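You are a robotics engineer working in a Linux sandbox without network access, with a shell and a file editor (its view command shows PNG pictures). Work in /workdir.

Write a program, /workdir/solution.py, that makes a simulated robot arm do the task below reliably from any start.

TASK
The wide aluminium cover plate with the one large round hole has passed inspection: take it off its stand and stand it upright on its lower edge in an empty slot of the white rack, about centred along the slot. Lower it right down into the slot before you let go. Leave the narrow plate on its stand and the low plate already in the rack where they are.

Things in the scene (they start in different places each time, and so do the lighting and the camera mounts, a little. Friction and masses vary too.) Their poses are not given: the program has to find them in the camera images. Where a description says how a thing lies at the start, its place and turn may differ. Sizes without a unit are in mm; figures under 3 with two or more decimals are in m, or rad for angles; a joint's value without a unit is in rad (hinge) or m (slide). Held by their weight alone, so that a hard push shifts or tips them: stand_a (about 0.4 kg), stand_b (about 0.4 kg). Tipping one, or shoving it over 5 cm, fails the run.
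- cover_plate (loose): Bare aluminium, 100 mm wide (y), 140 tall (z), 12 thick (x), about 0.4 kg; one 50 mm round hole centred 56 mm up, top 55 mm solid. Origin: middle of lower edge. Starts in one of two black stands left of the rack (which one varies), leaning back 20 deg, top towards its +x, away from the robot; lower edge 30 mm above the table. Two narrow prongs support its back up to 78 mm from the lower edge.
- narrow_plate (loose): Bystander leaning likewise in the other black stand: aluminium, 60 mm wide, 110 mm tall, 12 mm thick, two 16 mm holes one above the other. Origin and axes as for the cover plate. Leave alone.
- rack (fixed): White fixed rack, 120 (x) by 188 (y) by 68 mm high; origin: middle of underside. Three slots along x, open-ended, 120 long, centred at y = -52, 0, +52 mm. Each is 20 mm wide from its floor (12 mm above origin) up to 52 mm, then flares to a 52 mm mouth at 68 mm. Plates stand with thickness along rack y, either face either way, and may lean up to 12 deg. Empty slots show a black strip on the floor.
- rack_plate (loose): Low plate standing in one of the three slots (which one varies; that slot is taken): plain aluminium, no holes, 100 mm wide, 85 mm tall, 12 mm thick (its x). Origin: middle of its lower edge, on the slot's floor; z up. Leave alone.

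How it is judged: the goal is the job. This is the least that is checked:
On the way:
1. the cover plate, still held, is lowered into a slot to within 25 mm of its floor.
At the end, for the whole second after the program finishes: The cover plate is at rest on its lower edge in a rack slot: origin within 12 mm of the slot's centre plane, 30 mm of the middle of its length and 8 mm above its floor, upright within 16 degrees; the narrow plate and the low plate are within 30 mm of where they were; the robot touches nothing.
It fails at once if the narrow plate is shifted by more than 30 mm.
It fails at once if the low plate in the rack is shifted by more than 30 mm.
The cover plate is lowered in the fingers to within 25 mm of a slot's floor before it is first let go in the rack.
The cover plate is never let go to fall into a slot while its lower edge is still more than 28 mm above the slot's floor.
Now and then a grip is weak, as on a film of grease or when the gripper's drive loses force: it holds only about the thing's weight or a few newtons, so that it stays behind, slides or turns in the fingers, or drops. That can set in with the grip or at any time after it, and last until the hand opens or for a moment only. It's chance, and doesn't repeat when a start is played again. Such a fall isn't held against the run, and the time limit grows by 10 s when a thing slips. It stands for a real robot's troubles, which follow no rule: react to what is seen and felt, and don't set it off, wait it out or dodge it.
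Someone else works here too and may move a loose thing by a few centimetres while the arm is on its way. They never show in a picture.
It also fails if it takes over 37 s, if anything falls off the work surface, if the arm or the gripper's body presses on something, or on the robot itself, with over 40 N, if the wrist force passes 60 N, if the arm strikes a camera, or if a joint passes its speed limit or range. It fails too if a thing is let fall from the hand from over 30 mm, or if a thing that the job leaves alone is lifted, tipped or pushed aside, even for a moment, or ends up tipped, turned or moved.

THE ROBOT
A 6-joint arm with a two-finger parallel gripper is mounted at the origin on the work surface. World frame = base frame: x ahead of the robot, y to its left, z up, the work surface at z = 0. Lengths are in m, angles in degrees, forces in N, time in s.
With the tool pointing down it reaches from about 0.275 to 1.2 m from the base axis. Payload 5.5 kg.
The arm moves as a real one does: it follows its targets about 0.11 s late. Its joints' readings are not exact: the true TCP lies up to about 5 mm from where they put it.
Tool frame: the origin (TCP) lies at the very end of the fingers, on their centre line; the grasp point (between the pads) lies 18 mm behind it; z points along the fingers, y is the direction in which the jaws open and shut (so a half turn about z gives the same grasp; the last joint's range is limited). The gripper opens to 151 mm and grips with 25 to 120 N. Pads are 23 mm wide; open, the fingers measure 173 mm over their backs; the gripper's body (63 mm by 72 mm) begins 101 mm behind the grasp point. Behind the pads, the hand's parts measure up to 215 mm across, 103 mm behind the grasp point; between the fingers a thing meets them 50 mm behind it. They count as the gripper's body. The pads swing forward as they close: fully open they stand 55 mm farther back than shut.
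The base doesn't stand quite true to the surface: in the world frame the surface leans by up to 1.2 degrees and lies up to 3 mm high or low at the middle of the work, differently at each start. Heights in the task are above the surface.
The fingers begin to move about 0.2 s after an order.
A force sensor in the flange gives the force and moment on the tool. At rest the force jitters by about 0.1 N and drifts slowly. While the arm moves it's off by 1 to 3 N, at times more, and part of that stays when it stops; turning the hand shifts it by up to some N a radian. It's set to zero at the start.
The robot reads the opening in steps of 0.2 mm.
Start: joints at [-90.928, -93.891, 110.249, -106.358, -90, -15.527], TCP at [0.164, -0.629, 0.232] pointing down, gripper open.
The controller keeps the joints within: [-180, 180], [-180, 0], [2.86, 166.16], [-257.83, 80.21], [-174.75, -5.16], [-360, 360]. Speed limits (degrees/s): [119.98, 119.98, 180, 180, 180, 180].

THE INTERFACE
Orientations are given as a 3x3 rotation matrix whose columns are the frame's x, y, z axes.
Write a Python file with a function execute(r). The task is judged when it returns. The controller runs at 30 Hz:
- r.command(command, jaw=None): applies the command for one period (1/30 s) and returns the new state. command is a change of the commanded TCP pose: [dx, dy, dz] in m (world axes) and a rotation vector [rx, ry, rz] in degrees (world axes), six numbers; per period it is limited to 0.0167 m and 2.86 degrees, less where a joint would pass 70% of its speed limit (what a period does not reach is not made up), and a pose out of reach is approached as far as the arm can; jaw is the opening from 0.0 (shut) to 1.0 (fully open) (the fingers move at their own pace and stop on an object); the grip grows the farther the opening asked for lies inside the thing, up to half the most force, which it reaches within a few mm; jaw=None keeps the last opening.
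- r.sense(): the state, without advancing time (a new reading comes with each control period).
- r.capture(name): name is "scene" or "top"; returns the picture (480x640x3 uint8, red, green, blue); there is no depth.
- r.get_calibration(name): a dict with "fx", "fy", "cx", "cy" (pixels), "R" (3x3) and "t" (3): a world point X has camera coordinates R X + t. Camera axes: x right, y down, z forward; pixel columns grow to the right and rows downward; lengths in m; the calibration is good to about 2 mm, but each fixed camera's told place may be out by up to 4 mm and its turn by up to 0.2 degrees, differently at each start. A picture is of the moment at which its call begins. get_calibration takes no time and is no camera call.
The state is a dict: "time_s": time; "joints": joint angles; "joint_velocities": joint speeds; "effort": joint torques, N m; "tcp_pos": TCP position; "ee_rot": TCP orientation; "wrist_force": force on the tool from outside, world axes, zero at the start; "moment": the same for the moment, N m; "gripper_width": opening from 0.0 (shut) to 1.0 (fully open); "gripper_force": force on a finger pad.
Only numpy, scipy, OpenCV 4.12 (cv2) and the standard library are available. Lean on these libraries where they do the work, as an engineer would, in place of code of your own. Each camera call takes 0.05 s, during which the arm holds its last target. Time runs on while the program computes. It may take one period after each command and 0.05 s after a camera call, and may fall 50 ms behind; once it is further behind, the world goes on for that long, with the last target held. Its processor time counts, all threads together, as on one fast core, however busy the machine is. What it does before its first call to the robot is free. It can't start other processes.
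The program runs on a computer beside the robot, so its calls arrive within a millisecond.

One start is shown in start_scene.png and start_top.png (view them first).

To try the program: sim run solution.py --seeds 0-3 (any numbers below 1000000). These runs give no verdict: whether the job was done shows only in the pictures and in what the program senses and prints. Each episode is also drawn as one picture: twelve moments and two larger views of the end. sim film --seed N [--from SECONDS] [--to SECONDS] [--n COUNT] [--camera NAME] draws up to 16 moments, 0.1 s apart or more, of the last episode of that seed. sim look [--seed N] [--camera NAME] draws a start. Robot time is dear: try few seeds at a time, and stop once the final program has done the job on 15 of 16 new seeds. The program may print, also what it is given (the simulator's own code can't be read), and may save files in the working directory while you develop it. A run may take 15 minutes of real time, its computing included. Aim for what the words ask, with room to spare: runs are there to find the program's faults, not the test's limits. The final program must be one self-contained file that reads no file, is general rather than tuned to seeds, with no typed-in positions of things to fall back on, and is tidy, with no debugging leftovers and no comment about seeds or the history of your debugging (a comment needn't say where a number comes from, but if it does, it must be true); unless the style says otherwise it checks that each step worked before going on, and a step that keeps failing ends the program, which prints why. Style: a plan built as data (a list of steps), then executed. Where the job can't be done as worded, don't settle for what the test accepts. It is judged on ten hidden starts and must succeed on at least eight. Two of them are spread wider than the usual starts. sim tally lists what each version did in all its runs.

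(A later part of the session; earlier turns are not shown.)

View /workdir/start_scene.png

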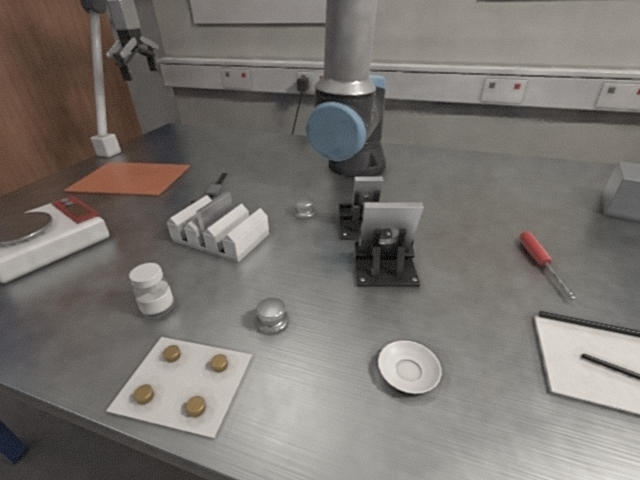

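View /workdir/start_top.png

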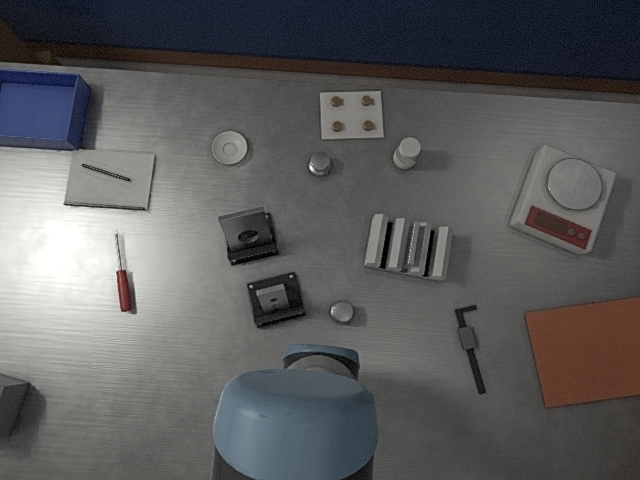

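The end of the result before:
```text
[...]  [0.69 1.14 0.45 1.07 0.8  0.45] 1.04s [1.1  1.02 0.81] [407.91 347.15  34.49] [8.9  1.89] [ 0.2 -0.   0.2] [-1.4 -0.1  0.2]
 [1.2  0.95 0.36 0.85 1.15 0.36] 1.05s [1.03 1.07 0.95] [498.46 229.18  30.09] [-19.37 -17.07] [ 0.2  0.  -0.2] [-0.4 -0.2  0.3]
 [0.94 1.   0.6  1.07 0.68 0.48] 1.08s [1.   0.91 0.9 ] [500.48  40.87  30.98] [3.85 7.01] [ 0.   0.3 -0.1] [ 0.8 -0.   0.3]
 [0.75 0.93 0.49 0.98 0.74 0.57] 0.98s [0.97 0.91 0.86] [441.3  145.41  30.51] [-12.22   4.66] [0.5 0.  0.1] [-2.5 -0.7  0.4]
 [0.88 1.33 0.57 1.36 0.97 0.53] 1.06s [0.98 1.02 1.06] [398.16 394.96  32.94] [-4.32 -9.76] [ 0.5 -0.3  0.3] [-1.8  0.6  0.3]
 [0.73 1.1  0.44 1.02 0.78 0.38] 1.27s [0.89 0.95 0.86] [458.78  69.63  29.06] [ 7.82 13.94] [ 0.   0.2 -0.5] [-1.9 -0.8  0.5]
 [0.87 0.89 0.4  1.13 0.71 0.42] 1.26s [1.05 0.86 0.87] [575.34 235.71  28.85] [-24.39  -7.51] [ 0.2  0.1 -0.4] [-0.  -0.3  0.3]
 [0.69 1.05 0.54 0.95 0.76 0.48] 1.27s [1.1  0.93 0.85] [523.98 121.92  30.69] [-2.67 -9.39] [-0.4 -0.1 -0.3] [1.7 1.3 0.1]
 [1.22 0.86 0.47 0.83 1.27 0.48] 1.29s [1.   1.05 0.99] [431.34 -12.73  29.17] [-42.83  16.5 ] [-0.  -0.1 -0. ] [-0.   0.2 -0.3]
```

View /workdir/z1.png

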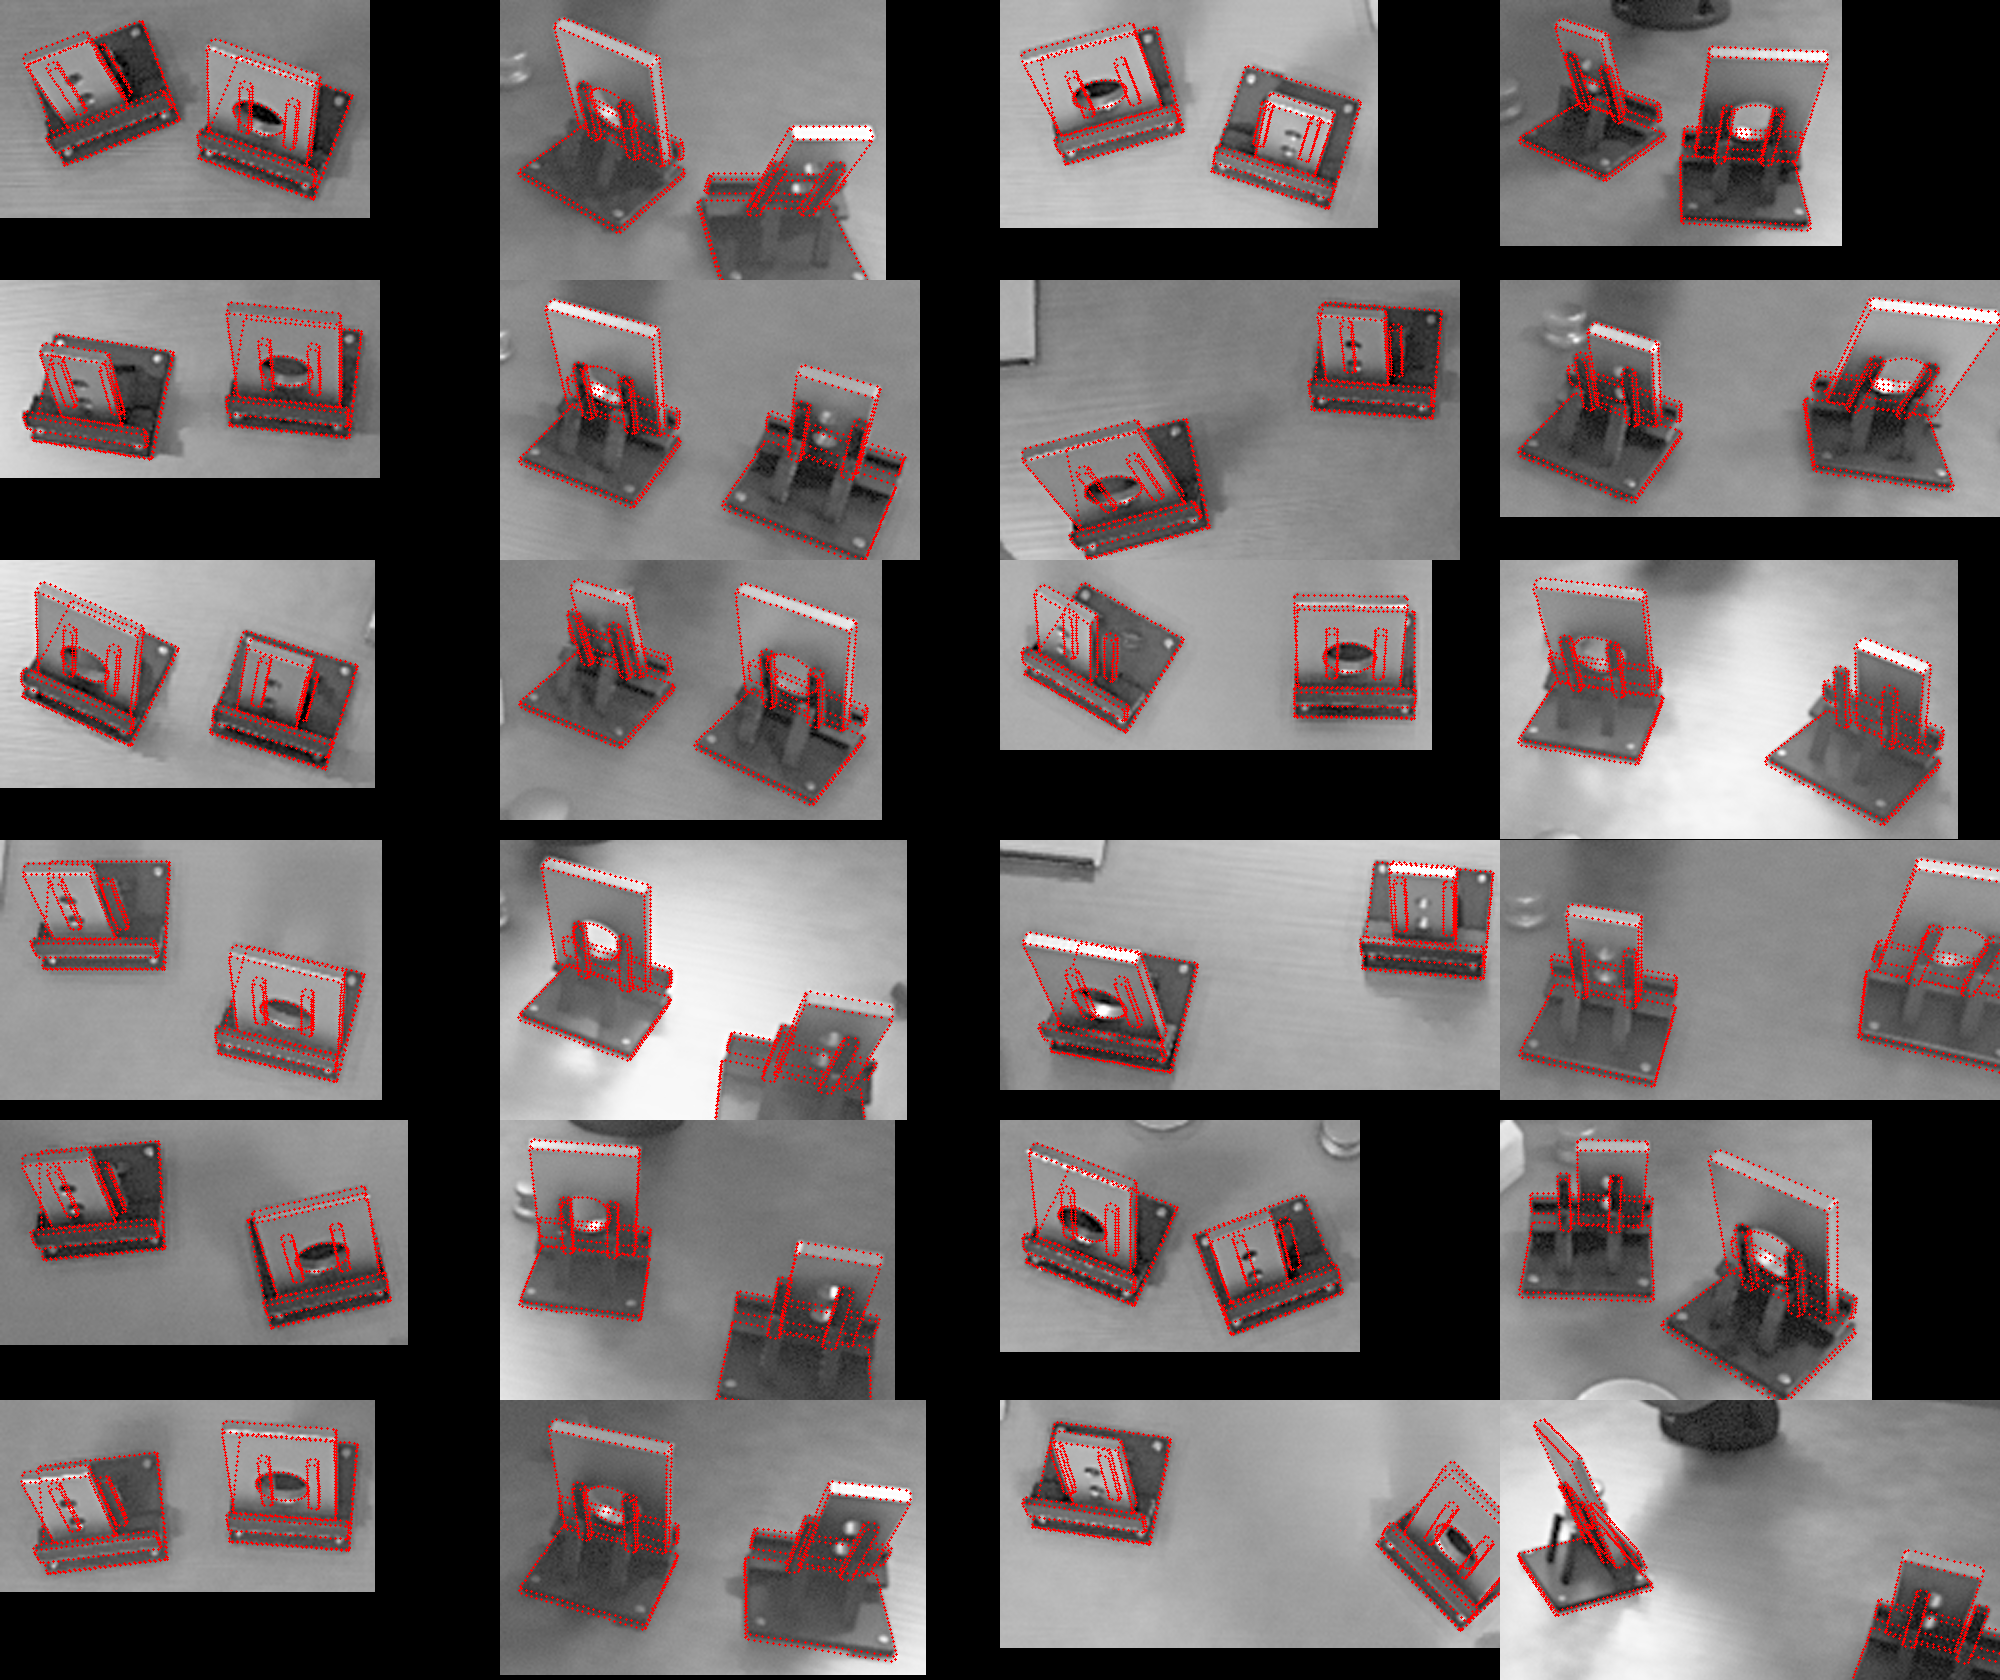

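```bash
cd /workdir; sed -i '/__repr__/d' p1_vision.py
cat > p2_v0.py <<'E'


PERIOD = 1 / 30
FULL_OPENING = 151 * MM


def distance(A, B):
    return np.linalg.norm((A - B)[:3, 3])


class Arm:
    def __init__(self, r):
        self.r, self.state, self.opening = r, r.sense(), FULL_OPENING
        self.target = self.tcp

    @property
    def tcp(self):
        T = pose(self.state["tcp_pos"])
        T[:3, :3] = self.state["ee_rot"]
        return T

    @property
    def width(self):
        return self.state["gripper_width"] * FULL_OPENING

    def tick(self, T=None):
        T = self.target if T is None else T
        change = np.r_[(T - self.target)[:3, 3], rotvec_between(self.target, T) / DEG]
        self.state = self.r.command(change, self.opening / FULL_OPENING)
        self.target = T
        return self.state["wrist_force"]

    def hold(self, seconds):
        return np.mean([self.tick() for _ in range(round(seconds / PERIOD))], 0)

    def move(self, goal, speed=0.42, accel=1.0):
        start = self.target
        turn = rotvec_between(start, goal)
        a, b = (np.array([np.arctan2(T[1,3],T[0,3]), np.hypot(*T[:2,3]), T[2,3]]) for T in (start, goal))
        s = np.linspace(0,1,30)[:,None]
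        c = a+s*(b-a)
        pts = np.c_[c[:,1]*np.cos(c[:,0]), c[:,1]*np.sin(c[:,0]), c[:,2]]
        L = np.linalg.norm(np.diff(pts,axis=0),axis=1).sum()
        cruise = max(L/speed, np.linalg.norm(turn)/(70*DEG), abs(b[0]-a[0])/(65*DEG), 1e-3)
        ramp = max(0.25, min(cruise, speed/accel))
        v = np.convolve(np.ones(int(np.ceil(cruise/PERIOD))), np.hanning(int(ramp/PERIOD)+4))
        for u in np.cumsum(v)/v.sum():
            T = pose(rotvec=u*turn) @ start
            T[:3,3] = [np.interp(u, s[:,0], p) for p in pts.T]
            self.tick(T)


def execute(r):
    arm = Arm(r)
    cams = [Camera(r.get_calibration(n)) for n in ("top", "scene")]
    def look():
        return [View(c, np.mean([r.capture(n) for _ in range(2)], 0, dtype=np.float32)) for c, n in zip(cams, ("top", "scene"))]
    V = look()
    table, rack, cover, narrow = survey_views(*V)
    cams = [v.camera for v in V]
    dark = slot_darkness(V[0], rack.pose)
    slot = rack.pose @ pose((0, SLOTS[dark.argmax()], SLOT_FLOOR))
    G = np.array([[0,1,0,0],[1,0,0,0],[0,0,-1,0.092],[0,0,0,1.]])
    G = min((G, G @ pose(rotvec=(0,0,np.pi))), key=lambda G: np.linalg.norm(rotvec_between(arm.target, cover.pose @ G)))
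    arm.opening = 44*MM
    mark('approach')
    arm.move(cover.pose @ pose((0,0,.19-.092)) @ G)
    arm.hold(.2)
    V = look()
    c2 = fit_on_stand(COVER, V, cover.stand, 48*MM, 20*DEG)
    print('moved', (c2.pose-cover.pose)[:3,3].round(4), c2.quality, [fit_on_stand(COVER, [v], c2.stand, 4*MM, 0).quality for v in V])
    cover = c2
    arm.move(cover.pose @ pose((0,0,.17-.092)) @ G, .15)
    mark('descend')
    arm.move(cover.pose @ G, .12)
    arm.hold(.2)
    look()
    mark('close')
    arm.hold(.2)
    for w in np.arange(32, 8, -0.8):
        arm.opening = w*MM; arm.tick()
    arm.opening = 0
    arm.hold(.5)
    mark('lift')
    arm.move(cover.pose @ pose((0,0,.04)) @ G, .08)
    arm.hold(.3)
    look()
    up = pose((0,0,.1)) @ arm.target
    arm.move(up, .2)
    mark('carry')
    place = min((slot @ pose(rotvec=(0,0,a)) for a in (np.pi/2,-np.pi/2)), key=lambda P: np.linalg.norm(rotvec_between(arm.target, P @ G)))
    arm.move(place @ pose((0,0,.15)) @ G, .3)
    arm.move(place @ pose((0,0,.075)) @ G, .15)
    arm.hold(.2)
    look()
    mark('insert')
    bias = arm.hold(.2)
    ax = slot[:3,1]; dn = -slot[:3,2]
    F = np.zeros(3)
    for i in range(200):
        h = (np.linalg.inv(place @ G) @ arm.tcp)[2,3]*-1
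        fy = F @ ax; fz = -F @ dn
        vy = np.clip(np.sign(fy)*max(abs(fy)-1.2,0)*.004,-.02,.02)
        vz = .025*np.clip(1-(fz-1.5)/5,-.5,1)
        F = arm.tick(pose((vy*ax+vz*dn)*PERIOD) @ arm.target) - bias
        if fz > 5 and h < .015: break
    print('floor', h, (np.linalg.inv(slot) @ arm.tcp)[:3,3])
    mark('release')
    arm.hold(.3)
    arm.opening = 40*MM
    arm.hold(.6)
    arm.move(place @ pose((0,0,.09)) @ G, .15)
    arm.hold(.2)
    look()
E
cat > wrap.py <<'E'

# ---- development logging
import pickle as _p, time as _t, os as _o
_LOG={'s':[],'img':[],'marks':[]}
def mark(m): _LOG['marks'].append((_LOG['s'][-1]['time_s'] if _LOG['s'] else 0,m))
class _R:
    def __init__(s,r): s.r=r
    def command(s,c,jaw=None):
        st=s.r.command(c,jaw); _LOG['s'].append(dict(st,jaw=jaw,cmd=np.array(c))); return st
    def sense(s): return s.r.sense()
    def capture(s,n):
        im=s.r.capture(n); _LOG['img'].append((s.r.sense(),n,im)); return im
    def get_calibration(s,n):
        _LOG[n]=s.r.get_calibration(n); return _LOG[n]
_exec=execute
def execute(r):
    np.set_printoptions(precision=3,suppress=True,linewidth=200)
    name='%d_%d'%(_t.time_ns()//10**6%10**9,_o.getpid()); print('LOG',name)
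    def save(): _p.dump(_LOG,open('/workdir/logs/%s.pkl'%name,'wb'))
    try: _exec(_R(r))
    finally: save()
E
cat > plot.py <<'E'
import pickle,sys,numpy as np,cv2
def plot(name,W=1000,t0=None,t1=None):
    L=pickle.load(open('logs/%s.pkl'%name,'rb')); S=L['s']
    t=np.array([s['time_s'] for s in S]); t0=t0 or t[0]; t1=t1 or t[-1]
    im=np.full((420,W,3),255,'uint8'); X=lambda t:((t-t0)/(t1-t0)*W)
    def cur(y,y0,k,c): cv2.polylines(im,[np.c_[X(t),y0-np.clip(np.array(y)*k,-400,400)].astype('i4')],False,c,1,cv2.LINE_AA)
    for f in range(-10,16,5): cv2.line(im,(0,160-f*10),(W,160-f*10),(200,200,200))
    for k in range(int(t0)+1,int(t1)+1): cv2.putText(im,str(k),(int(X(k)),415),0,.4,(0,0,0))
    for i,(tt,m) in enumerate(L['marks']): cv2.line(im,(int(X(tt)),0),(int(X(tt)),420),(180,180,180)); cv2.putText(im,m[:14],(int(X(tt)),12+12*(i%3)),0,.4,(0,0,0))
    F=np.array([s['wrist_force'] for s in S]); Ft=np.array([s['ee_rot'].T@s['wrist_force'] for s in S])
    cur(Ft[:,0],160,10,(0,0,255));cur(Ft[:,1],160,10,(0,160,0));cur(F[:,2],160,10,(255,0,0))
    cur([s['gripper_width']*151 for s in S],400,2,(0,140,255));cur([s['gripper_force'] for s in S],400,2,(200,0,200));cur([s['tcp_pos'][2] for s in S],400,400,(0,0,0))
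    cv2.putText(im,name,(5,60),0,.5,(0,0,0))
    return im
if __name__=='__main__':
    ims=[plot(n) for n in sys.argv[1:]]
    if len(ims)%2: ims.append(ims[0]*0)
    cv2.imwrite('z1.png',np.vstack([np.hstack(ims[i:i+2]) for i in range(0,len(ims),2)]))
E
mkdir -p logs; cat p1_vision.py p2_v0.py wrap.py > try.py; time sim run try.py --seeds 0-3; python plot.py $(ls logs | sed 's/.pkl//')
```

View /workdir/z1.png

```text
seed 0: ran (19.67 s, 0.74 s of it while the program computed)
  peaks (forces smoothed over 0.04 s; joint_speed as a share of its limit): {'wrist_N': 32.96, 'joint_speed': 0.36}
  printed:
    LOG 215154835_6587
    moved [0. 0. 0.] 0.8549837418491201 [np.float64(0.8440387470369631), np.float64(0.8731417590828622)]
    floor 0.00011118802972114039 [ 0.001 -0.     0.092]
seed 1: ran (20.79 s, 1.29 s of it while the program computed)
  peaks (forces smoothed over 0.04 s; joint_speed as a share of its limit): {'wrist_N': 20.84, 'joint_speed': 0.56}
  printed:
    LOG 215154809_6591
    moved [ 0. -0.  0.] 0.5271738304828854 [np.float64(0.07156372847236195), np.float64(0.8992048883409717)]
    floor -0.0012218032841804366 [ 0.    -0.005  0.09 ]
seed 2: ran (20.05 s, 0.85 s of it while the program computed)
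  peaks (forces smoothed over 0.04 s; joint_speed as a share of its limit): {'wrist_N': 30.88, 'joint_speed': 0.36}
  printed:
    LOG 215154762_6589
    moved [-0. -0. -0.] 0.9703565037165569 [np.float64(1.1139908994628225), np.float64(0.8666093132901218)]
    floor -0.0005442846354596215 [ 0.    -0.002  0.091]
seed 3: ran (20.14 s, 0.81 s of it while the program computed)
  peaks (forces smoothed over 0.04 s; joint_speed as a share of its limit): {'wrist_N': 21.58, 'joint_speed': 0.35}
  printed:
    LOG 215154839_6588
    moved [0. 0. 0.] 1.03777480059552 [np.float64(1.1408245438151685), np.float64(0.9726220936990553)]
    floor 0.0005748002428113547 [ 0.    -0.     0.092]
seed 0 drawn, picture: /workdir/pics/film_17_0.png
seed 1 drawn, picture: /workdir/pics/film_17_1.png
seed 2 drawn, picture: /workdir/pics/film_17_2.png
seed 3 drawn, picture: /workdir/pics/film_17_3.png
4 run

real	0m38.099s
user	0m0.025s
sys	0m0.013s
```

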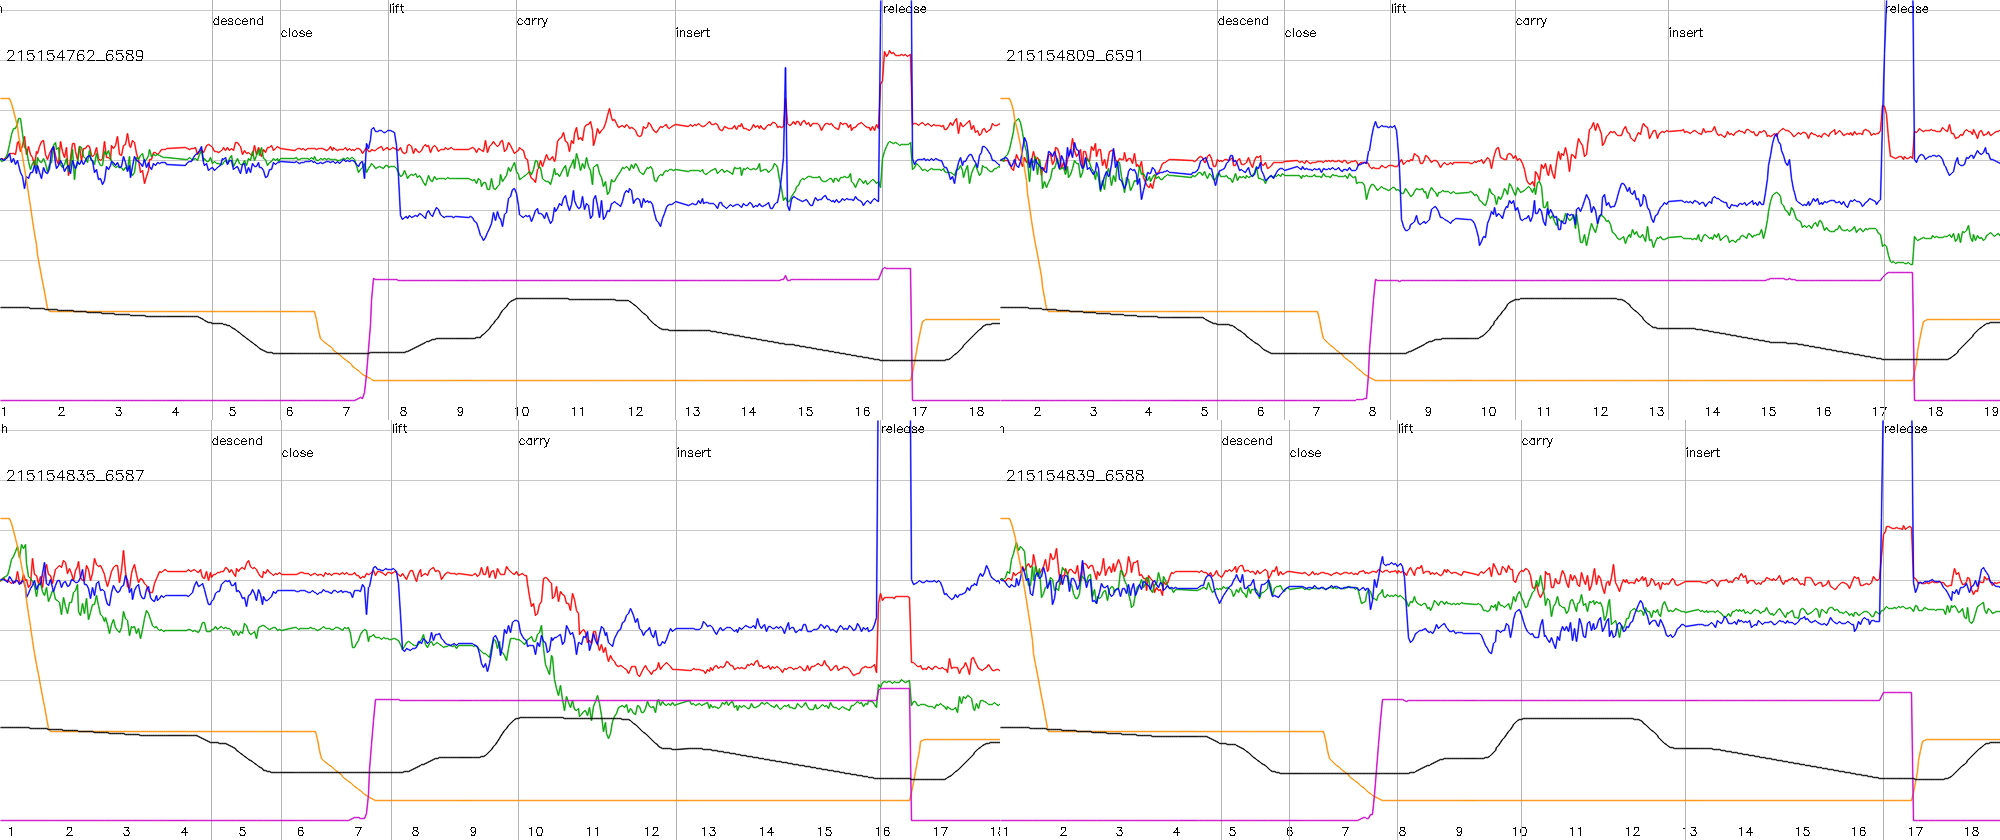

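View /workdir/pics/film_17_1.png

```bash
cd /workdir; python - <<'E'
import pickle,glob,cv2,numpy as np
rows=[]
for f in sorted(glob.glob('logs/*'))[:3]:
    L=pickle.load(open(f,'rb'))
    rows.append(np.hstack([im[60:340,120:520,::-1] for s,n,im in L['img'][4::4]]))
    rows.append(np.hstack([im[30:310,80:480,::-1] for s,n,im in L['img'][6::4]]))
cv2.imwrite('z1.png',np.vstack(rows))
E
```

View /workdir/z1.png

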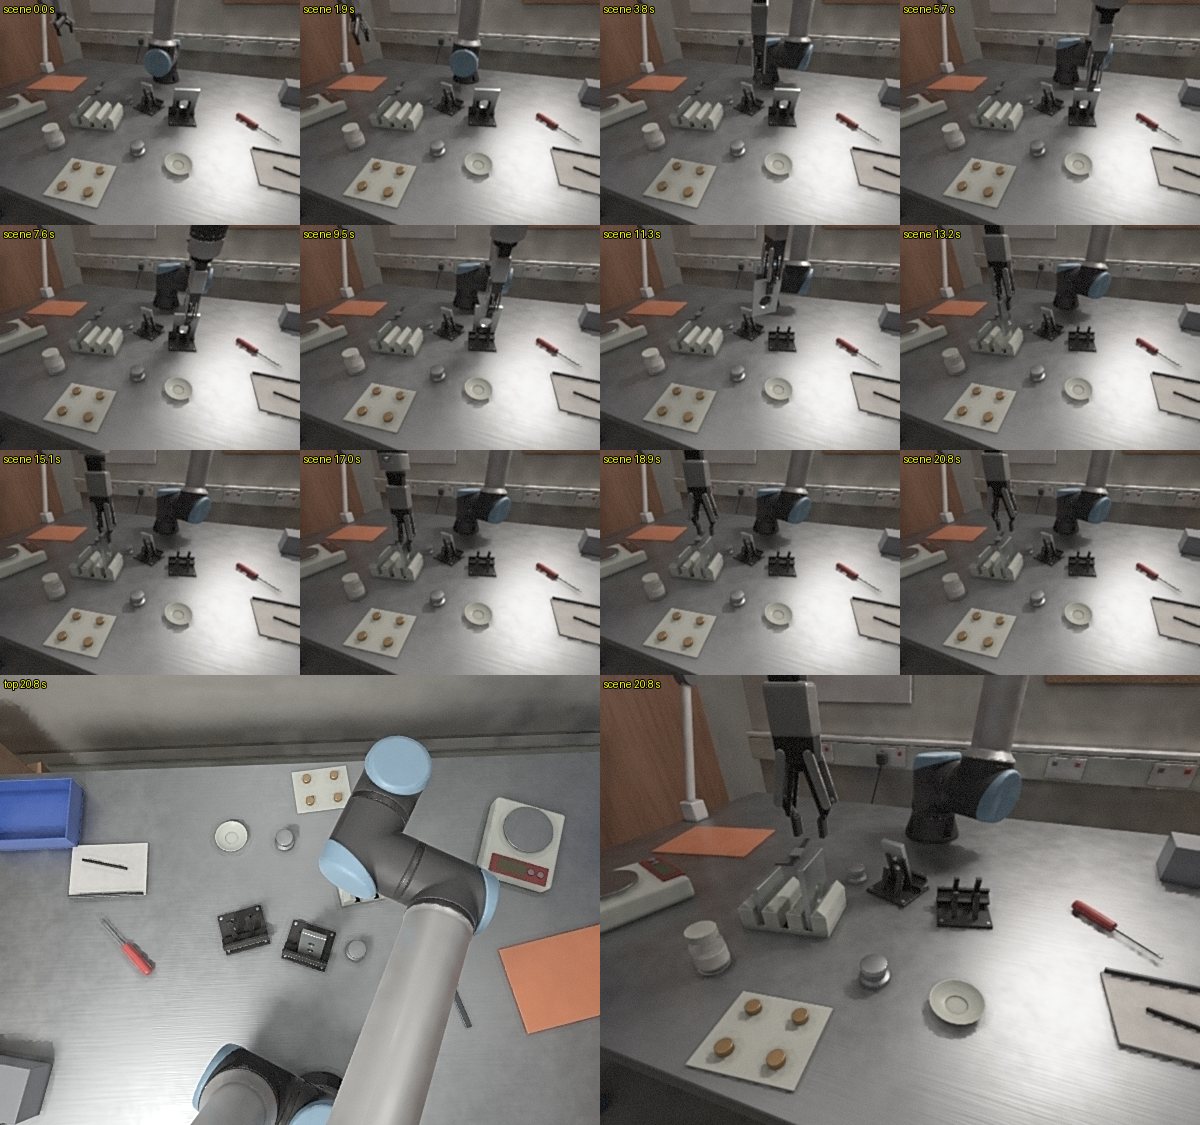

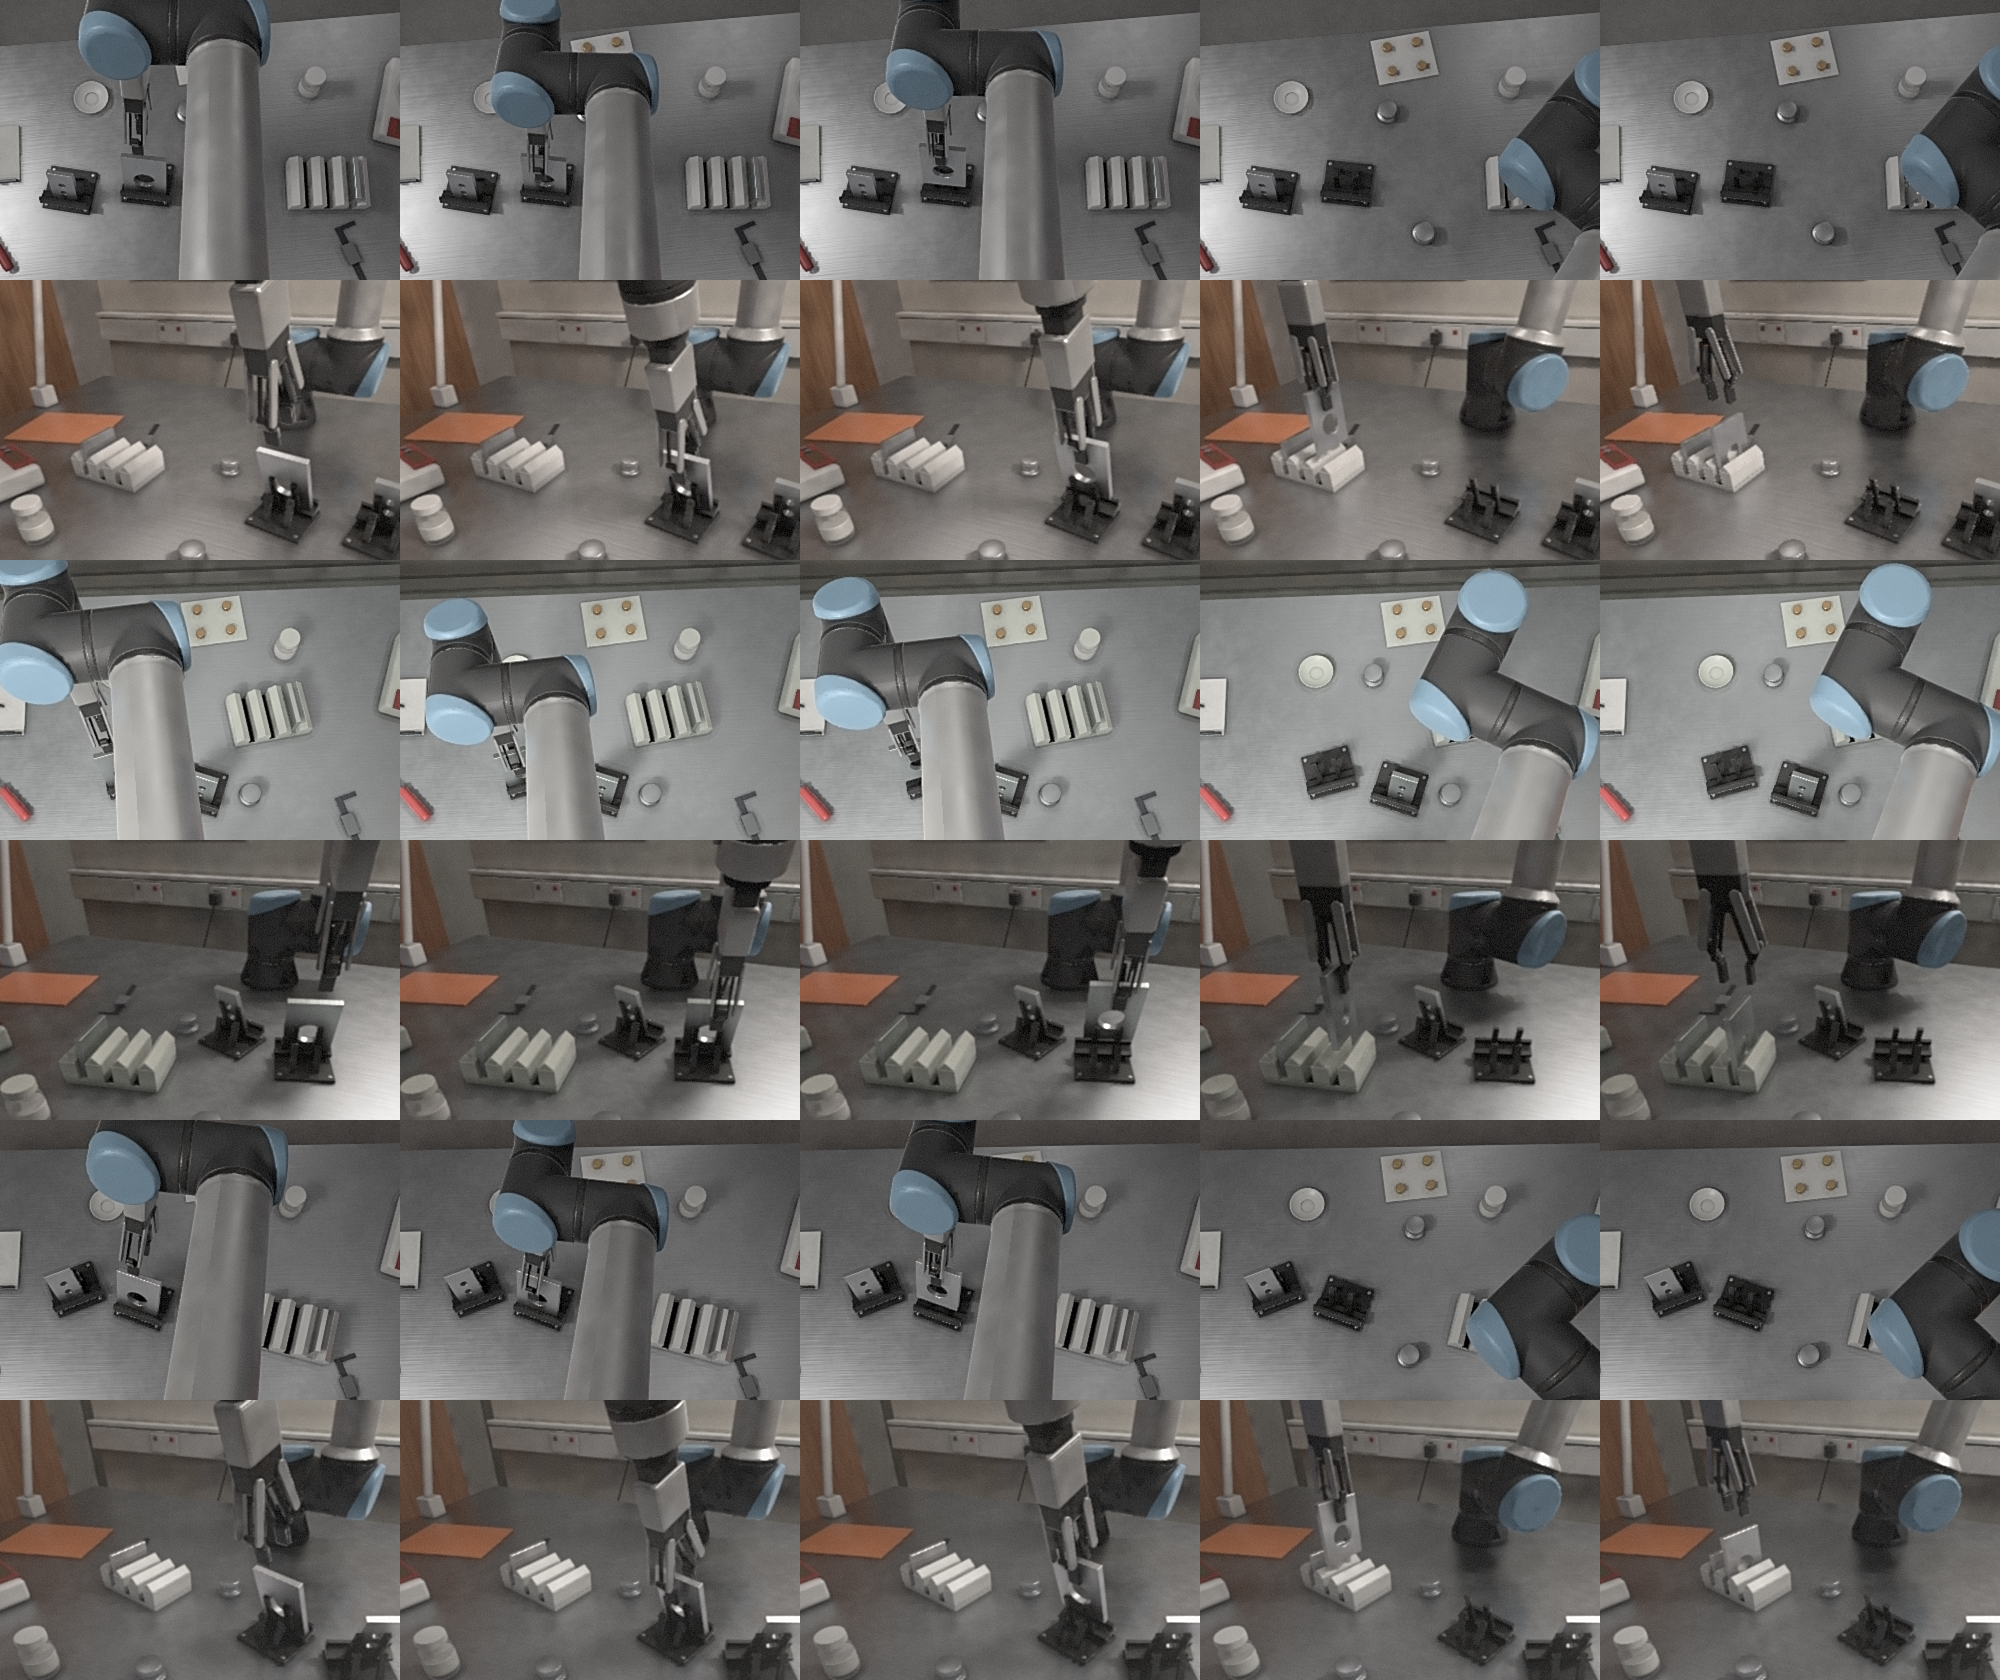

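```bash
cd /workdir; mkdir -p old; mv logs/* old/; sim run try.py --seeds 4-15 | grep -v drawn | grep -v printed | cut -c1-170; python plot.py $(ls logs | sed 's/.pkl//')
```

View /workdir/z1.png

```text
seed 4: ran (21.68 s, 0.72 s of it while the program computed)
  peaks (forces smoothed over 0.04 s; joint_speed as a share of its limit): {'wrist_N': 18.88, 'joint_speed': 0.37}
    LOG 215214151_13810
    moved [0. 0. 0.] 0.7548891998066123 [np.float64(0.598902996587231), np.float64(0.8666801154019439)]
    floor -0.04656667904594584 [ 0.    -0.     0.045]
seed 5: ran (20.68 s, 0.72 s of it while the program computed)
  peaks (forces smoothed over 0.04 s; joint_speed as a share of its limit): {'wrist_N': 26.19, 'joint_speed': 0.44}
    LOG 215214017_13808
    moved [-0.001  0.     0.   ] 0.5661036105133742 [np.float64(0.12692276664524152), np.float64(0.9315875309906836)]
    floor 0.006443655929196601 [ 0.    -0.001  0.098]
seed 6: ran (19.86 s, 0.86 s of it while the program computed)
  peaks (forces smoothed over 0.04 s; joint_speed as a share of its limit): {'wrist_N': 27.72, 'joint_speed': 0.37}
    LOG 215214082_13809
    moved [ 0. -0. -0.] 0.9168575941520679 [np.float64(0.9247546824534114), np.float64(0.9891811744535814)]
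    floor -0.002410165320404292 [ 0.001 -0.     0.089]
seed 7: ran (23.64 s, 0.84 s of it while the program computed)
  peaks (forces smoothed over 0.04 s; joint_speed as a share of its limit): {'wrist_N': 27.52, 'joint_speed': 0.38}
    LOG 215214009_13812
    moved [-0.001  0.001  0.   ] 0.5681911309149702 [np.float64(0.10939675045838337), np.float64(0.9232041571756274)]
    floor -0.048017745879138804 [ 0.    -0.     0.044]
seed 8: ran (19.74 s, 0.97 s of it while the program computed)
  peaks (forces smoothed over 0.04 s; joint_speed as a share of its limit): {'wrist_N': 33.75, 'joint_speed': 0.37}
    LOG 215243720_17029
    moved [ 0. -0.  0.] 0.8365858782710133 [np.float64(0.827963325463612), np.float64(0.8778254469007123)]
    floor -9.441645747139404e-05 [ 0.    -0.001  0.092]
seed 9: ran (21.08 s, 1.38 s of it while the program computed)
  peaks (forces smoothed over 0.04 s; joint_speed as a share of its limit): {'wrist_N': 26.71, 'joint_speed': 0.34}
    LOG 215247463_17480
    moved [-0. -0.  0.] 0.8495649326565107 [np.float64(0.8397085427720345), np.float64(0.8629371601108964)]
    floor 0.0020744893806768083 [ 0.    -0.003  0.094]
seed 10: ran (20.48 s, 1.32 s of it while the program computed)
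  peaks (forces smoothed over 0.04 s; joint_speed as a share of its limit): {'wrist_N': 17.97, 'joint_speed': 0.5}
    LOG 215266934_19633
    moved [0.    0.001 0.   ] 0.7478034753120731 [np.float64(0.5780312749801315), np.float64(0.8902889116859117)]
    floor 0.0012250983156906758 [ 0.    -0.002  0.093]
seed 11: ran (19.01 s, 0.94 s of it while the program computed)
  peaks (forces smoothed over 0.04 s; joint_speed as a share of its limit): {'wrist_N': 27.53, 'joint_speed': 0.43}
    LOG 215268541_19767
    moved [ 0.001  0.    -0.   ] 1.0465262710795693 [np.float64(1.2766880082192495), np.float64(0.8824616959262691)]
    floor -0.0002955472105504592 [-0.    -0.     0.091]
seed 12: ran (20.53 s, 0.97 s of it while the program computed)
  peaks (forces smoothed over 0.04 s; joint_speed as a share of its limit): {'wrist_N': 26.84, 'joint_speed': 0.33}
    LOG 215278462_20854
    moved [-0.  0. -0.] 0.9277565269082912 [np.float64(1.1262840699857388), np.float64(0.8646600119770267)]
    floor 0.003201764541073085 [ 0.    -0.001  0.095]
seed 13: ran (21.19 s, 0.79 s of it while the program computed)
  peaks (forces smoothed over 0.04 s; joint_speed as a share of its limit): {'wrist_N': 29.78, 'joint_speed': 0.34}
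    LOG 215284054_21766
    moved [-0. -0.  0.] 0.9271292558674035 [np.float64(1.0446788750183407), np.float64(0.8514436876931)]
    floor -0.003926817597340093 [ 0.    -0.001  0.088]
seed 14: ran (21.27 s, 0.68 s of it while the program computed)
  peaks (forces smoothed over 0.04 s; joint_speed as a share of its limit): {'wrist_N': 16.74, 'joint_speed': 0.39}
    LOG 215300455_24259
    moved [-0.003  0.002 -0.   ] 0.4130721985980627 [np.float64(0.02547919689089742), np.float64(0.7846146203952455)]
    floor 0.003596117380547159 [-0.    -0.003  0.095]
seed 15: ran (20.33 s, 0.93 s of it while the program computed)
  peaks (forces smoothed over 0.04 s; joint_speed as a share of its limit): {'wrist_N': 29.19, 'joint_speed': 0.6}
    LOG 215302727_24528
    moved [-0.001  0.     0.   ] 0.5451324295196374 [np.float64(0.08192326891735714), np.float64(0.9125237491344181)]
    floor -0.002633043519435385 [ 0.    -0.004  0.089]
12 run
```

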